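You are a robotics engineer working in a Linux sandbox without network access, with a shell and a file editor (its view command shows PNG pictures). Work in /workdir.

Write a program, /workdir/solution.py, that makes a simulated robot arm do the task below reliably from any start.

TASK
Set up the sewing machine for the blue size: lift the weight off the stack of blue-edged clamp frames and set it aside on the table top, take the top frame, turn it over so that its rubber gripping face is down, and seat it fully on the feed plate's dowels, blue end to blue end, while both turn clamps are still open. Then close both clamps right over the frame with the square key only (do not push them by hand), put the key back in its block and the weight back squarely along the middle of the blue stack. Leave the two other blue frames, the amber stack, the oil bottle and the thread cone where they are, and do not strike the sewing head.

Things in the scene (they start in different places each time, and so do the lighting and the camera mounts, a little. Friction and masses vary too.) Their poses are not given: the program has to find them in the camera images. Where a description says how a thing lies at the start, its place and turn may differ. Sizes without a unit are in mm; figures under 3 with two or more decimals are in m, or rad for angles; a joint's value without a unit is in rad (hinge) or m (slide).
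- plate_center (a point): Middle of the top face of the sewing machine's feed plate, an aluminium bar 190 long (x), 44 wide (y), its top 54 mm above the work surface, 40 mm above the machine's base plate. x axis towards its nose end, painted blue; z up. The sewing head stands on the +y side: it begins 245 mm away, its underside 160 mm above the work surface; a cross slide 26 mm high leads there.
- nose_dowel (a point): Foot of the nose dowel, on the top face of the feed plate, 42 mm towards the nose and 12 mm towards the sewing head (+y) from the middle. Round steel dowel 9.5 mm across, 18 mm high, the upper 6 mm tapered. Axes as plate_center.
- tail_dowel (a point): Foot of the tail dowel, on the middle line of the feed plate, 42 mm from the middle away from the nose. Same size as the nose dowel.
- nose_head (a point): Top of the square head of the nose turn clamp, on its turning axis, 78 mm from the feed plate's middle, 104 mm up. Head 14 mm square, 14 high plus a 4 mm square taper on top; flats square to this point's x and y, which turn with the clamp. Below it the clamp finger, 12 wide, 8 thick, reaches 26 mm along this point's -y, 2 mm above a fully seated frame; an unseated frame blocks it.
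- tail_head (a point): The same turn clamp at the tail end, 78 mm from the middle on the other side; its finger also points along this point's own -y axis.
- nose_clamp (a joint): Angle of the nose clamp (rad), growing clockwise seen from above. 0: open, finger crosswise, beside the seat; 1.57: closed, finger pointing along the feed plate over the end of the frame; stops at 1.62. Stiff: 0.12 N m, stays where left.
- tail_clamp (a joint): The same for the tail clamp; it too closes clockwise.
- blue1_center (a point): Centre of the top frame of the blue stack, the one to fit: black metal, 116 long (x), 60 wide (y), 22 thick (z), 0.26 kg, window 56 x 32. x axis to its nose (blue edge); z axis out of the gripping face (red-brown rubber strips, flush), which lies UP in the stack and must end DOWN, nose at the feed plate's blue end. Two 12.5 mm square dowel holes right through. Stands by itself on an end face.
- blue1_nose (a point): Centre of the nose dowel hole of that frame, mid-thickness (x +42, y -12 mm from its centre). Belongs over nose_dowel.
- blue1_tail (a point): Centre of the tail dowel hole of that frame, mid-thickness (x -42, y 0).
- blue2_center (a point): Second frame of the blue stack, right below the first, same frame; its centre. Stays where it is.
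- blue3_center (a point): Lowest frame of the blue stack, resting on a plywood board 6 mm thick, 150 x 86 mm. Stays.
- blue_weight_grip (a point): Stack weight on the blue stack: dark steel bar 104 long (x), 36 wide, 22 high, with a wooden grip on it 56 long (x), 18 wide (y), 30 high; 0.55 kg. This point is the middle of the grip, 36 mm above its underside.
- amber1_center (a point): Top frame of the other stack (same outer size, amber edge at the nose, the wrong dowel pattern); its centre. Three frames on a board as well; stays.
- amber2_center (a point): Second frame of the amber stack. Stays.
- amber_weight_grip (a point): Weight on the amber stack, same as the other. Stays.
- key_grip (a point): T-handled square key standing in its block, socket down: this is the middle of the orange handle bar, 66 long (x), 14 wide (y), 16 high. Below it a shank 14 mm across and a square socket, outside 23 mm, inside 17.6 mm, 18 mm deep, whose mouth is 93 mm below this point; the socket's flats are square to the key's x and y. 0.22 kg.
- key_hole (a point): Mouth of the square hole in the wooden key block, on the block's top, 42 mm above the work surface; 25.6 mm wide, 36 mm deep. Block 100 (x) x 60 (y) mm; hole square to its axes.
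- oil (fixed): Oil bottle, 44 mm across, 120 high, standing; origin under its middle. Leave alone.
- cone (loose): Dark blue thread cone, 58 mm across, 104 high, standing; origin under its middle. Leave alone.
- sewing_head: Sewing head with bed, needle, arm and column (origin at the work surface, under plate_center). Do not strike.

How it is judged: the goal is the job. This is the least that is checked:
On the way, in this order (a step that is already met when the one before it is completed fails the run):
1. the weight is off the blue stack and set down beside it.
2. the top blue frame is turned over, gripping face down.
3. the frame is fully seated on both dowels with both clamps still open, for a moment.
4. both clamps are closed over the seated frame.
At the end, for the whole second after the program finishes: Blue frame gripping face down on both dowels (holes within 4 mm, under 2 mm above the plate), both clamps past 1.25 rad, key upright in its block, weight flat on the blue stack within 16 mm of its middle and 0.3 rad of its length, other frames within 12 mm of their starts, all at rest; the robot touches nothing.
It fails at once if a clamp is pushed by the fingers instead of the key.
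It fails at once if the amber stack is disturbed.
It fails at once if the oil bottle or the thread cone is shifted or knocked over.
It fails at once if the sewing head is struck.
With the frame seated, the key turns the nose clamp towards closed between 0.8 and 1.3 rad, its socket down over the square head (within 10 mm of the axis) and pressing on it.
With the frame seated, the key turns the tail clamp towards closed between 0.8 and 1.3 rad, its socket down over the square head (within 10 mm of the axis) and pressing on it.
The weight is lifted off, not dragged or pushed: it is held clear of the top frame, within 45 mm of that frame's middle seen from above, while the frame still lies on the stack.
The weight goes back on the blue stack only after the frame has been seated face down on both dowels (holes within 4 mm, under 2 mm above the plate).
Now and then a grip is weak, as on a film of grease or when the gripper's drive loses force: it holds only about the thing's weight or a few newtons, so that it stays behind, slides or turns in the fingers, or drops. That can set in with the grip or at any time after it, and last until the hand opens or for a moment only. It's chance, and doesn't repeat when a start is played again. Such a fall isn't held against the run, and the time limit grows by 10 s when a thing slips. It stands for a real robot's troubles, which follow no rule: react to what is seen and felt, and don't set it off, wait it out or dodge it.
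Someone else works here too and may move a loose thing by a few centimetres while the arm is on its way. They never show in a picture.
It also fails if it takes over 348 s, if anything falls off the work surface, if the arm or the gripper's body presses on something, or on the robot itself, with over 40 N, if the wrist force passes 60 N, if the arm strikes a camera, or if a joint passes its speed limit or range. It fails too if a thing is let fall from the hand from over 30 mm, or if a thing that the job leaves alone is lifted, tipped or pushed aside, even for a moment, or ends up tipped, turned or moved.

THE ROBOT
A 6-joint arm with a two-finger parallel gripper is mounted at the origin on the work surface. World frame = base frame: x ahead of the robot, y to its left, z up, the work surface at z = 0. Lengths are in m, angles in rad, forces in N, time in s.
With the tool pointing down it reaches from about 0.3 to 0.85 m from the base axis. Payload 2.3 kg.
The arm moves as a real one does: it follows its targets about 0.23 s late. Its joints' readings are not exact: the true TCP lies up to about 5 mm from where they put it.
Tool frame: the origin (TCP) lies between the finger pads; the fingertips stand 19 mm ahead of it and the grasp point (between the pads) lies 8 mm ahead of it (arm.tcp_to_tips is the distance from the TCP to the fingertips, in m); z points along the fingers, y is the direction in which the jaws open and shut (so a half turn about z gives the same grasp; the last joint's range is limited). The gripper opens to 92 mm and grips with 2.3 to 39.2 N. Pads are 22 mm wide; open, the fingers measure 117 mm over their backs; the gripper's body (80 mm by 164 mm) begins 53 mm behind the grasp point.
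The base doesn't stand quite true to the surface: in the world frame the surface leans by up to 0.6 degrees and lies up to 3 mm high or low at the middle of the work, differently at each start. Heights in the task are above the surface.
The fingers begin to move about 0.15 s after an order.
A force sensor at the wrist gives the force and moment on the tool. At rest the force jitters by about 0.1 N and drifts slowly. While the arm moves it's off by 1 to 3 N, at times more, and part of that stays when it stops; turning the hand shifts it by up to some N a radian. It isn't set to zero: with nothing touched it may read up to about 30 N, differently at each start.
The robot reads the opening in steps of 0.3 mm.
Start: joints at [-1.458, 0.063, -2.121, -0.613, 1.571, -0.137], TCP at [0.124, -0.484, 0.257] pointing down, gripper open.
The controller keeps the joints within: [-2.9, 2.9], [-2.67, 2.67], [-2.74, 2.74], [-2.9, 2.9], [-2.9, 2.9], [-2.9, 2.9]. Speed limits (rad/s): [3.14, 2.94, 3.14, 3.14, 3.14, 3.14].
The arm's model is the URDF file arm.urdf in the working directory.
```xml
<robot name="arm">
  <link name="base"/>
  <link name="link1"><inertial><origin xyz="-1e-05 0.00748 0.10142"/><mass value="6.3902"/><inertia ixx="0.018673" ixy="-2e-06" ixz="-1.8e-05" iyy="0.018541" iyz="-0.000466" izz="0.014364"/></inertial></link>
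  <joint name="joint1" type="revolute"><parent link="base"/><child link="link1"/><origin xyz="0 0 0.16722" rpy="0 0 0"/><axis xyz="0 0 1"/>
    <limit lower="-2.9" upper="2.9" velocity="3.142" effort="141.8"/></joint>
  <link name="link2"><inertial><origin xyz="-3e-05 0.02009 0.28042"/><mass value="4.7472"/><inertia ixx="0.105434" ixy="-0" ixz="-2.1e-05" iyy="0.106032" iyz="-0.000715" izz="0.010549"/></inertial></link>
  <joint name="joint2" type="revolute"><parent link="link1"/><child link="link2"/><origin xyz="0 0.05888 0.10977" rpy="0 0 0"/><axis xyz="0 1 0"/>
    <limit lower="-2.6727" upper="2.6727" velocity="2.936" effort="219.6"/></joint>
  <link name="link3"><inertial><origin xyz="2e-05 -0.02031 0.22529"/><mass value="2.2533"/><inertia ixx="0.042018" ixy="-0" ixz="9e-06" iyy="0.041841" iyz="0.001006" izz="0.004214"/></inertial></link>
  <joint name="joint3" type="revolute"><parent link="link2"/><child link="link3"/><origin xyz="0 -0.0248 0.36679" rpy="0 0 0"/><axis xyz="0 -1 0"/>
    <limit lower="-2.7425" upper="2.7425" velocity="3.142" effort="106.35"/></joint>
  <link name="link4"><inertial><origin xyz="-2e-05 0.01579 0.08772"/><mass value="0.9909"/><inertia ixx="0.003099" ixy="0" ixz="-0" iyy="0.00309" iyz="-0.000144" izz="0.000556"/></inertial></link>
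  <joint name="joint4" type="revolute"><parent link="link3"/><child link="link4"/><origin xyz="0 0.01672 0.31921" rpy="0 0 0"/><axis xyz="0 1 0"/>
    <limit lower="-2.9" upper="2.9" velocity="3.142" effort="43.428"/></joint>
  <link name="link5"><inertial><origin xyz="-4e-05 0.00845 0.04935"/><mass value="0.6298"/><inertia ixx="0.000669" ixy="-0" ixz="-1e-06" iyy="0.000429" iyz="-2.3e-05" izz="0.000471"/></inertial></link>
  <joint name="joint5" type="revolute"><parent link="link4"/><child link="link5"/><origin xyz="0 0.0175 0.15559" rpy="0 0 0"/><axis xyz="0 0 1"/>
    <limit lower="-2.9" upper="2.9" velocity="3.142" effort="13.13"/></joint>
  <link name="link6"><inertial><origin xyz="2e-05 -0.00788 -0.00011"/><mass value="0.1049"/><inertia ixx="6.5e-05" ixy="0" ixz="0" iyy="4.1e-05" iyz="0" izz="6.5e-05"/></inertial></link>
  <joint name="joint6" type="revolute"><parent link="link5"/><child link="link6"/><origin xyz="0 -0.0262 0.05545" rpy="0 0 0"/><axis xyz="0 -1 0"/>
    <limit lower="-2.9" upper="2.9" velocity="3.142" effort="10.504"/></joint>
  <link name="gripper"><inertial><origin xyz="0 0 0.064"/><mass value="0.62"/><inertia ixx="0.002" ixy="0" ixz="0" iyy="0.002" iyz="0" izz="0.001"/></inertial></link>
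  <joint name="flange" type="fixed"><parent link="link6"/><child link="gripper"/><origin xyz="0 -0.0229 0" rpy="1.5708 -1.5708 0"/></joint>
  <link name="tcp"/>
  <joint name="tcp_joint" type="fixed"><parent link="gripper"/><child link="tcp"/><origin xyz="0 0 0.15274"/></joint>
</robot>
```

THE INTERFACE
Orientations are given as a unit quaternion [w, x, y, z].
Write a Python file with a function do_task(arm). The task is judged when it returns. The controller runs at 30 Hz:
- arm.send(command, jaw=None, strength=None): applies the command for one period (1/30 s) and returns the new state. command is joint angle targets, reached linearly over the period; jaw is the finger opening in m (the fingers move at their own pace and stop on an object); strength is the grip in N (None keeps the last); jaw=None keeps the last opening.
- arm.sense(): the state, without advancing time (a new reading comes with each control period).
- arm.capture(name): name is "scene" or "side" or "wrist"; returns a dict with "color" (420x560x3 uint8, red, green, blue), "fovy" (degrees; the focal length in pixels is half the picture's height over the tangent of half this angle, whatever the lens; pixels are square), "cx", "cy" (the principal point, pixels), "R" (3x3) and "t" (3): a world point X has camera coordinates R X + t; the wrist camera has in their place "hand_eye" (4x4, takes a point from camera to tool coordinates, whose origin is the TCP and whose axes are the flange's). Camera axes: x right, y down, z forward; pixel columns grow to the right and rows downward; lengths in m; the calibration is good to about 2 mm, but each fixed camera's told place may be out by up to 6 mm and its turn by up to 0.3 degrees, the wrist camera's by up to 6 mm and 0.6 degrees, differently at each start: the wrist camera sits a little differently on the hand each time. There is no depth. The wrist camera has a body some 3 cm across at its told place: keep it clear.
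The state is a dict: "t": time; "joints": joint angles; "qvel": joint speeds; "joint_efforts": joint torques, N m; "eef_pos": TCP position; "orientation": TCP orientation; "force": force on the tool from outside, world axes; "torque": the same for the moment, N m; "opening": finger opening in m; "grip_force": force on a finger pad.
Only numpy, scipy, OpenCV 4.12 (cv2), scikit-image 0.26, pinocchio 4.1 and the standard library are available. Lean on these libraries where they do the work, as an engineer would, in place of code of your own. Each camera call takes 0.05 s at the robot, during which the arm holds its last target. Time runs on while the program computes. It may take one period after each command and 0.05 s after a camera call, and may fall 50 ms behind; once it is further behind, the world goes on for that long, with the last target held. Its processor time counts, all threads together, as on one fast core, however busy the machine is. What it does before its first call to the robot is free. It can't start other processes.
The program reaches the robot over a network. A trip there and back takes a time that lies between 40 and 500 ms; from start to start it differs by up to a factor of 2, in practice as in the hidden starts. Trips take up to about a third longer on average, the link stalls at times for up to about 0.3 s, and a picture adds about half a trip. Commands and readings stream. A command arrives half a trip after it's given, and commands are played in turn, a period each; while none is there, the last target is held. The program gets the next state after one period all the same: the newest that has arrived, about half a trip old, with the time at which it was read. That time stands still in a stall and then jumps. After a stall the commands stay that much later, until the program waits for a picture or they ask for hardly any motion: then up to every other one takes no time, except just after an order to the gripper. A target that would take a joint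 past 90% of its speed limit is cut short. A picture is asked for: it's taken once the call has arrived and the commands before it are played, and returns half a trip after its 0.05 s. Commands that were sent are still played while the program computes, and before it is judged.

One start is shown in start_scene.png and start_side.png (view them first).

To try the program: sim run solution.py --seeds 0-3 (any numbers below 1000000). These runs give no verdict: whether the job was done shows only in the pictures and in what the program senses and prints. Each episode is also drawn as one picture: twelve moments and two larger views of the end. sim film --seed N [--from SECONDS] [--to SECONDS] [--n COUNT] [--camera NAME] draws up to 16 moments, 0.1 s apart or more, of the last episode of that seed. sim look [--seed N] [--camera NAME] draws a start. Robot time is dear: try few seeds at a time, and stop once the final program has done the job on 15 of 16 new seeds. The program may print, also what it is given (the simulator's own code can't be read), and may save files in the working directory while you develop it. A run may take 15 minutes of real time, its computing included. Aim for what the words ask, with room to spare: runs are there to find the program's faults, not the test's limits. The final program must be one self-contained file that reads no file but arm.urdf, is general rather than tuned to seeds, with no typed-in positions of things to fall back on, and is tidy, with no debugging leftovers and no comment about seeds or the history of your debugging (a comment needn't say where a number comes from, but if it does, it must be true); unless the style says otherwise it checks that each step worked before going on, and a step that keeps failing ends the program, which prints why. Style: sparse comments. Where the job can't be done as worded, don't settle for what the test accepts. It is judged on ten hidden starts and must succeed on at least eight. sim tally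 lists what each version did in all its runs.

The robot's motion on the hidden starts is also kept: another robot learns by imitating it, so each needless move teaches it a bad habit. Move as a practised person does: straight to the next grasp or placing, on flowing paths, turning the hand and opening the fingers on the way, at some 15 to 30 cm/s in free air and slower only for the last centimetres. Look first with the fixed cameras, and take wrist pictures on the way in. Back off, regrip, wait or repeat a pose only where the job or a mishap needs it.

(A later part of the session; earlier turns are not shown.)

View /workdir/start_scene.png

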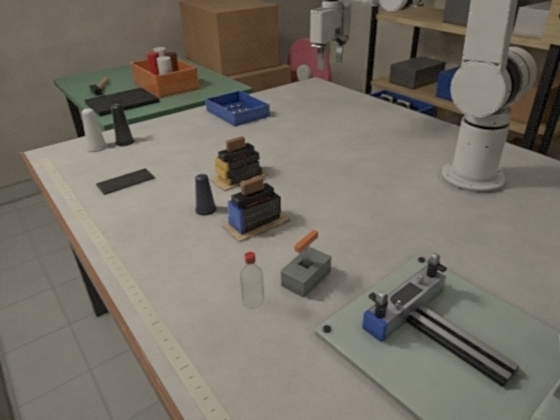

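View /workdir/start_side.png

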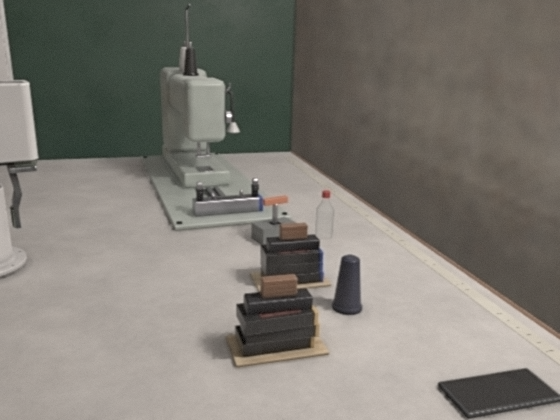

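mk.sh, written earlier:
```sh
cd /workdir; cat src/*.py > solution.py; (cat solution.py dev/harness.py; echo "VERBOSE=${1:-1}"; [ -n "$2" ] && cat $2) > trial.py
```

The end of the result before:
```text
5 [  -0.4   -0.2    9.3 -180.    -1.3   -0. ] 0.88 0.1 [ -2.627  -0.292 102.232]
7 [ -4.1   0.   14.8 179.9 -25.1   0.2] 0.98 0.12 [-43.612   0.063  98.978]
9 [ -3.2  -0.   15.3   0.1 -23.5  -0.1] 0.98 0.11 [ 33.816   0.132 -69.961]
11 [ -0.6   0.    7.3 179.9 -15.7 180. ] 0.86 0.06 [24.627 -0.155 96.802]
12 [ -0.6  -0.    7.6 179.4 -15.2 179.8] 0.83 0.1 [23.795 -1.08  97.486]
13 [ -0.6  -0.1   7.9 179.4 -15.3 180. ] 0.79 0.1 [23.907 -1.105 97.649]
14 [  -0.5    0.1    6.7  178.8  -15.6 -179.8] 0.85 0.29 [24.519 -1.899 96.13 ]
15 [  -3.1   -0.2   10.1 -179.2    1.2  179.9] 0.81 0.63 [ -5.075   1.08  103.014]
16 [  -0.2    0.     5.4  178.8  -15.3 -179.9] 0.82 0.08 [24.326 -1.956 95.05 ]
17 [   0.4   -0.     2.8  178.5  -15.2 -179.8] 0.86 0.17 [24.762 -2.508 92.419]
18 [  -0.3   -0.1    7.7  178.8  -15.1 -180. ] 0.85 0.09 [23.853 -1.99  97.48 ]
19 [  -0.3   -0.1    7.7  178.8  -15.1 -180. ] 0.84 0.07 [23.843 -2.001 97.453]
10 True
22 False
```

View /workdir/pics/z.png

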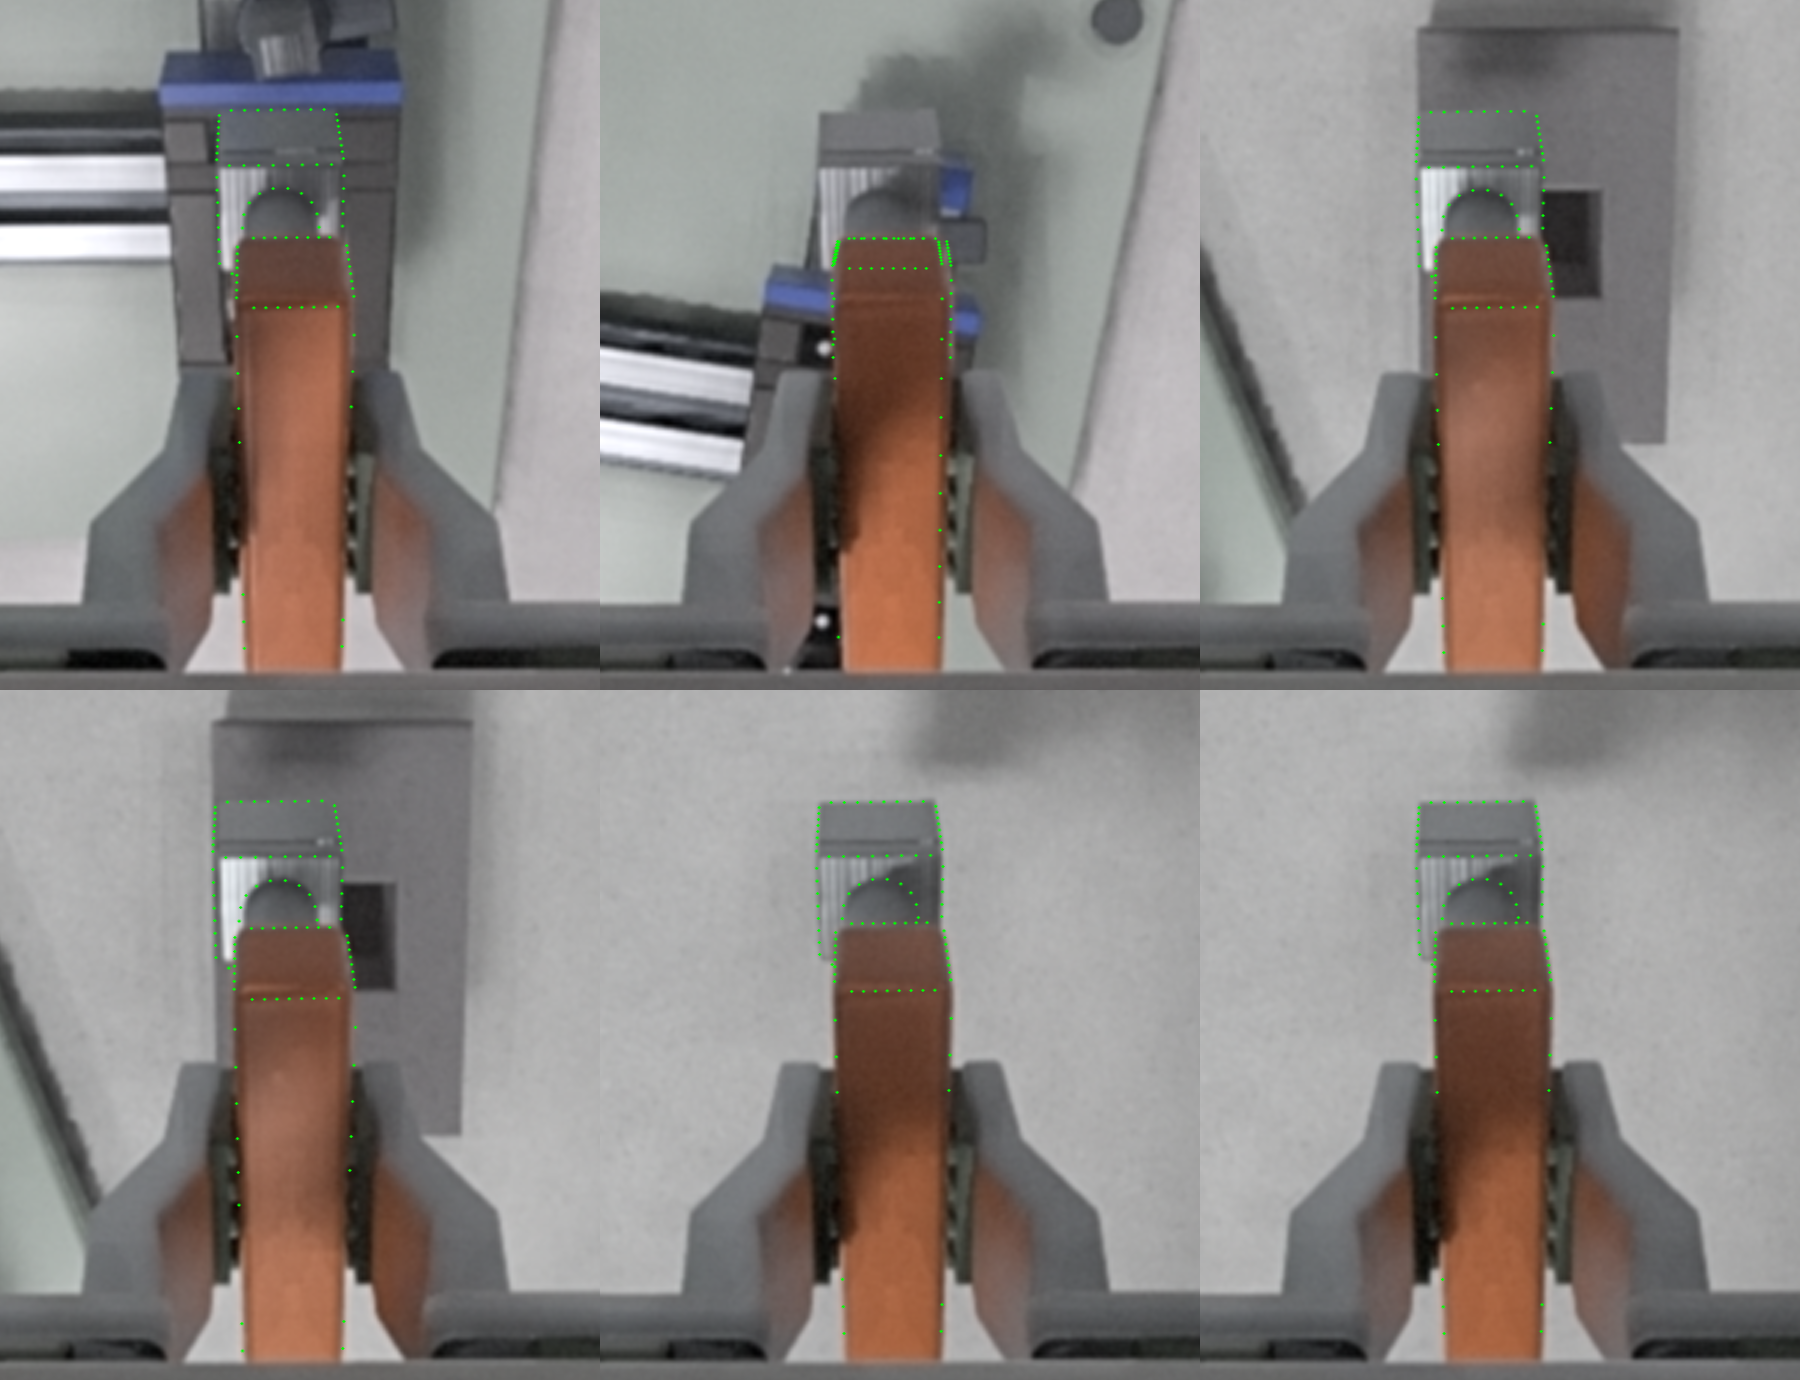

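```bash
cd /workdir; python - <<'E'
p='src/b_shapes.py';s=open(p).read()
s=s.replace("if other is None else other), outline])","if other is None else other), outline,\n                                length / count])").replace("reshape(-1, 13)","reshape(-1, 14)").replace("self.outline = e[:, 12] > 0","self.outline, self.lengths = e[:, 12] > 0, e[:, 13] * MM")
open(p,'w').write(s)
p='src/c_vision.py';s=open(p).read()
s=s.replace('''    return Fit(v, information, found.mean() * ramp(colour_match(view, shape, M, blockers), 0.2, 0.5), found.sum())''','''    pixels = norm(view.project(carry(M, P + shape.along[index] * shape.lengths[index, None])) - view.project(X), axis=1)
    support = found.mean() * ramp(colour_match(view, shape, M, blockers), 0.2, 0.5)
    return Fit(v, information, support, pixels @ np.where(found, 1, -0.5))''').replace("support edges","support length")
open(p,'w').write(s)
p='src/f_job.py';s=open(p).read()
a=s.index('        give = np.array');b=s.index('        if world.measure(view, thing, guess, 0.55')
s=s[:a]+'''        give = np.array([0.7 * MM, 0.2 * MM, 0.7 * MM, 0.015, 0.012, 0.008])
        own = np.abs(np.kron(np.eye(2), before[:3, :3].T @ tool[:3, :3])) @ give
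        guess, best = world.trial(view, thing, before, own)
        world.loosen(thing, give * [1, 1, 0.5, 1, 1, 1])
        slipped = False
        for slide, turn, count in ((8 * MM, 0.15, 120), (18 * MM, 0.5, 300), (25 * MM, 1.5, 900)):
            if best.support < (0.78 if turn < 0.2 else 0.68):
                other, _ = world.search([view], thing.shape, before, [slide, 0, slide, 0.03, turn, 0], [thing],
                                        tool[:3, :3], 7, count, 0.6)
                other, fit = world.trial(view, thing, other, 2 * own)
                if fit.length > best.length + 25:
                    guess, best, slipped = other, fit, True
        if slipped:
            world.put(thing, inv(tool) @ guess, 2 * give, HAND)
'''+s[b:]
open(p,'w').write(s)
E
python dev/t5.py;  sh dev/mk.sh 1; sim run trial.py --seeds 1-2
```

```text
5 [  -0.5   -0.1   10.3 -179.9   -0.8   -0.2] 0.79 0.09 [ -1.838  -0.215 103.289]
7 [ -4.    0.   14.8 179.9 -25.1   0.2] 0.98 0.11 [-43.519   0.026  99.   ]
9 [ -3.1   0.   15.    0.2 -23.9  -0.1] 0.98 0.1 [ 34.421   0.327 -70.054]
11 [ -0.6   0.    7.6 179.9 -15.7 180. ] 0.88 0.08 [24.615 -0.15  97.093]
12 [ -0.6  -0.    7.8 179.4 -15.2 179.6] 0.83 0.13 [23.816 -1.105 97.532]
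13 [ -0.6   0.    7.8 179.4 -15.3 179.6] 0.81 0.12 [23.912 -1.189 97.583]
14 [  -0.7    0.1    7.4  178.7  -15.7 -179.8] 0.85 0.11 [24.426 -1.941 96.777]
15 [ -1.7   0.1  12.7 179.  -15.6 179.1] 0.81 0.19 [ 23.29   -1.947 102.164]
16 [  -0.8   -0.     7.4  178.8  -15.5 -180. ] 0.84 0.11 [24.161 -1.962 96.842]
17 [  -0.8   -0.     7.5  178.8  -15.5 -180. ] 0.78 0.07 [24.136 -1.945 96.898]
18 [ -0.4  -0.    7.7 178.8 -15.1 179.9] 0.85 0.08 [23.852 -2.027 97.46 ]
19 [ -0.4  -0.    7.7 178.8 -15.1 179.9] 0.84 0.08 [23.844 -2.043 97.454]
10 True
22 False
seed 1: ran (78.82 s, 1.02 s of it while the program computed)
  peaks (forces smoothed over 0.04 s; joint_speed as a share of its limit): {'wrist_N': 31.19, 'joint_speed': 0.52}
  printed:
          v3 wrist fingers 1.00 inn [-2.4 -3.6 -0.9  0.1  0.  -0.1]
          v1 scene feed plate 0.87 inn [-0.1  1.1  0.7 -0.1 -0.  -0.2]
          v2 side feed plate 0.62 inn [-2.2 -2.6 -5.3 -0.1  0.2 -0.2]
          v1 scene key block 0.85 inn [ 1.3  0.4 -3.  -0.1 -0.1  2.8]
    run 53385 survey cpu 1.36
    {'feed plate': [568.6, 212.3, 5.3], 'tail clamp': [491.0, 205.1, -174.7], 'nose clamp': [646.3, 219.5, 5.3], 'amber stack': [531.2, -219.1, 177.0], 'blue stack': [460.6, -385.6, 0.2], 'board': [460.6, -385.6, 0.2], 'frame': [460.6, -385.6, 0.2], 'weight': [460.6, -385.6, 0.2], 'key': [683.8, 48.8, 166.6], 'key block': [683.8, 48.8, 166.6], 'thread cone': [723.2, -293.2, -21.1], 'oil bottle': [810.9, 18.7, 10.4], 'sewing head': [568.6, 212.3, 5.3], 'arm': [0.0, 0.0, 0.0]}
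      1.6 park_weight
          choose weight 0.08 [ 287.  -320.2   36.     0.     0.   -48.1]
          v4 wrist frame 0.80 inn [-8.7 -5.8  1.5 -0.1  0.2  2.3]
          v4 wrist weight 0.83 inn [-4.3 -4.9  0.1 -0.  -0.1 -4.1]
          v5 wrist weight 0.90 inn [-0.2  0.2  0.1 -0.1  0.9  0.1]
     10.6    gap 3.3
          choose frame 0.0 None
     10.9 stand_frame
          choose frame 0.15 [350.  -0.  58.  90.  90.   0.]
          v6 wrist frame 0.95 inn [-0.4  1.4 -1.   0.1  0.   0.1]
          v7 wrist frame 0.98 inn [-0.6 -0.  -0.3 -0.   0.2 -0.2]
     20.3    gap 1.4
          choose frame 0.05 [568.5 212.1  65.  180.    0.    5.3]
     20.6 seat_frame
          choose frame 0.04 [568.5 212.1  65.  180.    0.    5.3]
          v8 wrist frame 0.92 inn [-2.1  2.5  1.8 -0.2  0.1 -0.3]
          v9 wrist frame 0.95 inn [ 0.  -0.   0.1  0.   0.1  0. ]
          v9 wrist feed plate 0.92 inn [-3.  -2.6  0.3  0.2  0.1 -0.4]
     33.9    gap -2.5
     34.2 take_key
          choose key 0.03 [683.8  48.8  99.   -0.    0.  166.6]
          v10 wrist key block 0.86 inn [ 0.9  1.5 -3.6  0.1 -0.4 -1. ]
          v10 wrist key 0.84 inn [ 2.6  2.3 -0.3  0.1  0.  -0.8]
     39.1 close_clamp
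          v11 wrist key 0.89 inn [ 0.9  0.   0.7 -0.   0.4  0. ]
          v11 wrist feed plate 0.93 inn [-1.5  0.3 -4.1 -0.1  0.3  0.1]
          v11 wrist tail clamp 0.57 inn [ 0.1  0.4 -0.1 -0.1 -0.  -7.7]
          v11 wrist frame 0.81 inn [ 2.1  0.  -0.8 -0.3  0.4  0.1]
     44.5    gap 2.3
          v12 wrist tail clamp 0.52 inn [-0.6 -0.4 -0.  -0.   0.   2.2]
     47.9 close_clamp
          v13 wrist key 0.76 inn [ 0.2 -0.   0.2 -0.7 -0.4  0.2]
          v13 wrist feed plate 0.89 inn [ 0.5  0.8  1.8  0.2 -0.1  0. ]
          v13 wrist nose clamp 0.75 inn [ 0.2 -0.4 -0.5  0.1  0.1  8.5]
          v13 wrist frame 0.90 inn [-0.7  0.1  2.5  0.7 -0.7 -0.2]
     54.3    gap -1.9
          v14 wrist nose clamp 0.74 inn [ 0.2  0.   0.1  0.   0.  -0.8]
     57.9 return_key
          v15 wrist key 0.90 inn [ 0.1  0.   0.3  0.5 -0.2 -0. ]
          v15 wrist key block 0.97 inn [ 1.1  0.4 -1.9  0.  -0.3  0.2]
     63.6    gap 1.4
     64.0 return_weight
          choose weight 0.03 [ 452.6 -391.1   86.     0.     0.     2.5]
          v16 wrist weight 0.96 inn [ 2.7  0.2  1.6 -0.1 -0.2 -0. ]
          v17 wrist weight 0.82 inn [ 0.1  0.1 -0.2 -0.1  0.3 -0. ]
          v17 wrist blue stack 0.97 inn [ 2.4 -1.4  0.7 -0.1 -0.1 -1.1]
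     74.0    gap 0.6
          v18 wrist weight 0.98 inn [ 0.5 -2.1  0.3 -0.1 -0.1  0.1]
    
    gaps [3.3, 1.4, -2.5, 2.3, -1.9, 1.4, 0.6] angles [1.51, 1.56]
seed 2: ran (77.27 s, 0.89 s of it while the program computed)
  peaks (forces smoothed over 0.04 s; joint_speed as a share of its limit): {'wrist_N': 34.84, 'joint_speed': 0.54}
  printed:
          v3 wrist fingers 1.00 inn [-4.5  1.3  0.9 -0.3  0.1  0.3]
          v1 scene feed plate 0.82 inn [ 0.4 -0.4  0.6  0.   0.   0.1]
          v2 side feed plate 0.00 inn [ 0.  0. -0.  0.  0. -0.]
          v1 scene key block 0.77 inn [-0.4  1.  -2.5  0.1  0.1  5.4]
    run 56443 survey cpu 0.94
    {'feed plate': [526.6, 242.5, -4.7], 'tail clamp': [448.8, 248.8, 175.3], 'nose clamp': [604.3, 236.2, -4.7], 'amber stack': [545.8, -156.1, -22.4], 'blue stack': [500.9, -365.7, -7.8], 'board': [500.9, -365.7, -7.8], 'frame': [500.9, -365.7, -7.8], 'weight': [500.9, -365.7, -7.8], 'key': [598.5, 30.4, -19.6], 'key block': [598.5, 30.4, -19.6], 'thread cone': [707.4, -303.1, -21.2], 'oil bottle': [757.4, 97.1, 4.0], 'sewing head': [526.6, 242.5, -4.7], 'arm': [0.0, 0.0, 0.0]}
      1.4 park_weight
          choose weight 0.08 [ 323.3 -283.5   36.     0.     0.   -41.3]
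          v4 wrist frame 0.66 inn [ -6.  -11.3  -3.8   0.2   0.1  -7.5]
          v4 wrist weight 0.98 inn [ -1.1 -13.8   1.    0.2   0.   -9.2]
          v5 wrist weight 0.89 inn [-1.1  0.2  0.3 -0.5  1.3 -0.1]
     10.7    gap 2.4
          choose frame 0.0 None
     11.0 stand_frame
          choose frame 0.16 [347.5  41.9  58.   83.1  90.    0. ]
          v6 wrist frame 0.96 inn [-0.3  1.2  1.1 -0.1 -0.1  0. ]
          v7 wrist frame 0.98 inn [-1.7 -0.1 -2.   0.1  0.6 -0.2]
     21.0    gap -0.6
          choose frame 0.04 [526.8 242.8  65.  180.    0.   -4.7]
     21.3 seat_frame
          choose frame 0.04 [526.8 242.8  65.  180.    0.   -4.7]
          v8 wrist frame 0.90 inn [-0.5  3.2  0.7 -0.1  0.   0. ]
          v9 wrist frame 0.94 inn [ 0.  -0.1 -0.3  0.2  0.2  0. ]
          v9 wrist feed plate 0.93 inn [ 1.9 -7.7  1.  -0.1 -0.2 -0.2]
     33.7    gap -1.0
     34.0 take_key
          choose key 0.03 [598.5  30.4  99.    0.   -0.  -19.6]
          v10 wrist key block 0.81 inn [-1.2 -3.8 -2.2 -0.1  0.4 -0.5]
          v10 wrist key 0.95 inn [ 1.9 -4.7  0.3 -0.1 -0.   2. ]
     38.7 close_clamp
          v11 wrist key 0.73 inn [-0.2  0.   0.5 -0.  -0.2  0. ]
          v11 wrist feed plate 0.84 inn [ 1.6 -0.7 -1.  -0.2 -0.1  0.1]
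          v11 wrist tail clamp 0.79 inn [ 0.3  0.1  0.2 -0.1  0.1 -6.4]
          v11 wrist frame 0.88 inn [ 2.3 -1.2 -0.5  0.3  0.6 -0.6]
     44.6    gap 0.6
          v12 wrist tail clamp 0.75 inn [ 0.6 -0.1  0.  -0.  -0.1 -3.1]
     48.0 close_clamp
          v13 wrist key 0.77 inn [-0.2  0.   0.5 -0.   0.   0.3]
          v13 wrist feed plate 0.93 inn [ 1.3 -0.5  1.9  0.2 -0.1 -0.1]
          v13 wrist nose clamp 0.69 inn [ 0.1 -0.2 -0.3  0.   0.1  4.7]
          v13 wrist frame 0.87 inn [ 0.1  0.5  1.8 -0.1 -0.3  0.4]
     53.8    gap -1.6
          v14 wrist nose clamp 0.78 inn [ 0.3  0.2 -0.1  0.  -0.  -0.9]
     57.3 return_key
          v15 wrist key 0.86 inn [-0.1 -0.1  0.2 -0.3  0.2 -0.2]
          v15 wrist key block 0.94 inn [-0.8 -0.5 -1.6 -0.   0.2  0.4]
     62.9    gap 1.2
     63.2 return_weight
          choose weight 0.03 [ 494.4 -376.7   86.     0.    -0.   -15.3]
          v16 wrist weight 0.90 inn [ 0.6  1.5  0.3 -0.  -0.1  0.3]
          v17 wrist weight 0.86 inn [ 0.1  0.2 -0.3 -0.4  0.7 -0.1]
          v17 wrist blue stack 0.96 inn [ 2.  -1.  -0.2  0.   0.   0.1]
     72.6    gap 0.6
          v18 wrist weight 0.86 inn [ 0.5 -0.9 -0.7  0.   0.1 -1.4]
    
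    gaps [2.4, -0.6, -1.0, 0.6, -1.6, 1.2, 0.6] angles [1.6, 1.56]
seed 1 drawn, picture: /workdir/pics/film_23_1.png
seed 2 drawn, picture: /workdir/pics/film_23_2.png
2 run
```

View /workdir/pics/film_23_2.png

```bash
cd /workdir; cat > dev/plot.py <<'E'
from rd import *
ims=[]
for tag in sys.argv[1:]:
    R=load(tag);L=log(R);t=np.array([s['t'] for c,j,s in L]);P=np.array([s['eef_pos'] for c,j,s in L]);F=np.array([s['force'] for c,j,s in L]);F-=F[0]
    W=1900;im=np.full((520,W,3),255,'u1');X=t/t[-1]*(W-10)
    tu,i=np.unique(t,return_index=True);v=np.interp(t,tu,np.convolve(norm(np.gradient(P[i],tu,axis=0),axis=1),np.ones(3)/3,'same'))
    def pl(y,y0,k,c):cv2.polylines(im,[np.c_[X,y0-y*k].astype('i4')],False,c,1,cv2.LINE_AA)
    pl(P[:,2],170,550,(0,0,200));pl(v,340,450,(0,120,0));pl(F[:,2],470,3.5,(200,0,0));pl(norm(F[:,:2],axis=1),470,3.5,(200,0,200));pl(np.array([s['opening'] for c,j,s in L]),170,550,(150,150,150))
    for y in (.1,.2,.3):cv2.line(im,(0,int(340-y*450)),(W,int(340-y*450)),(220,220,220))
    for r in R:
        if r[0]=='step':x=int(r[2]/t[-1]*(W-10));cv2.line(im,(x,0),(x,520),(180,180,180));cv2.putText(im,f'{r[1]} {r[2]:.0f}',(x+2,14),0,.45,(0,0,0))
    ims.append(im)
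sheet(ims,1)
E
python dev/plot.py 53385 56443
```

View /workdir/pics/z.png

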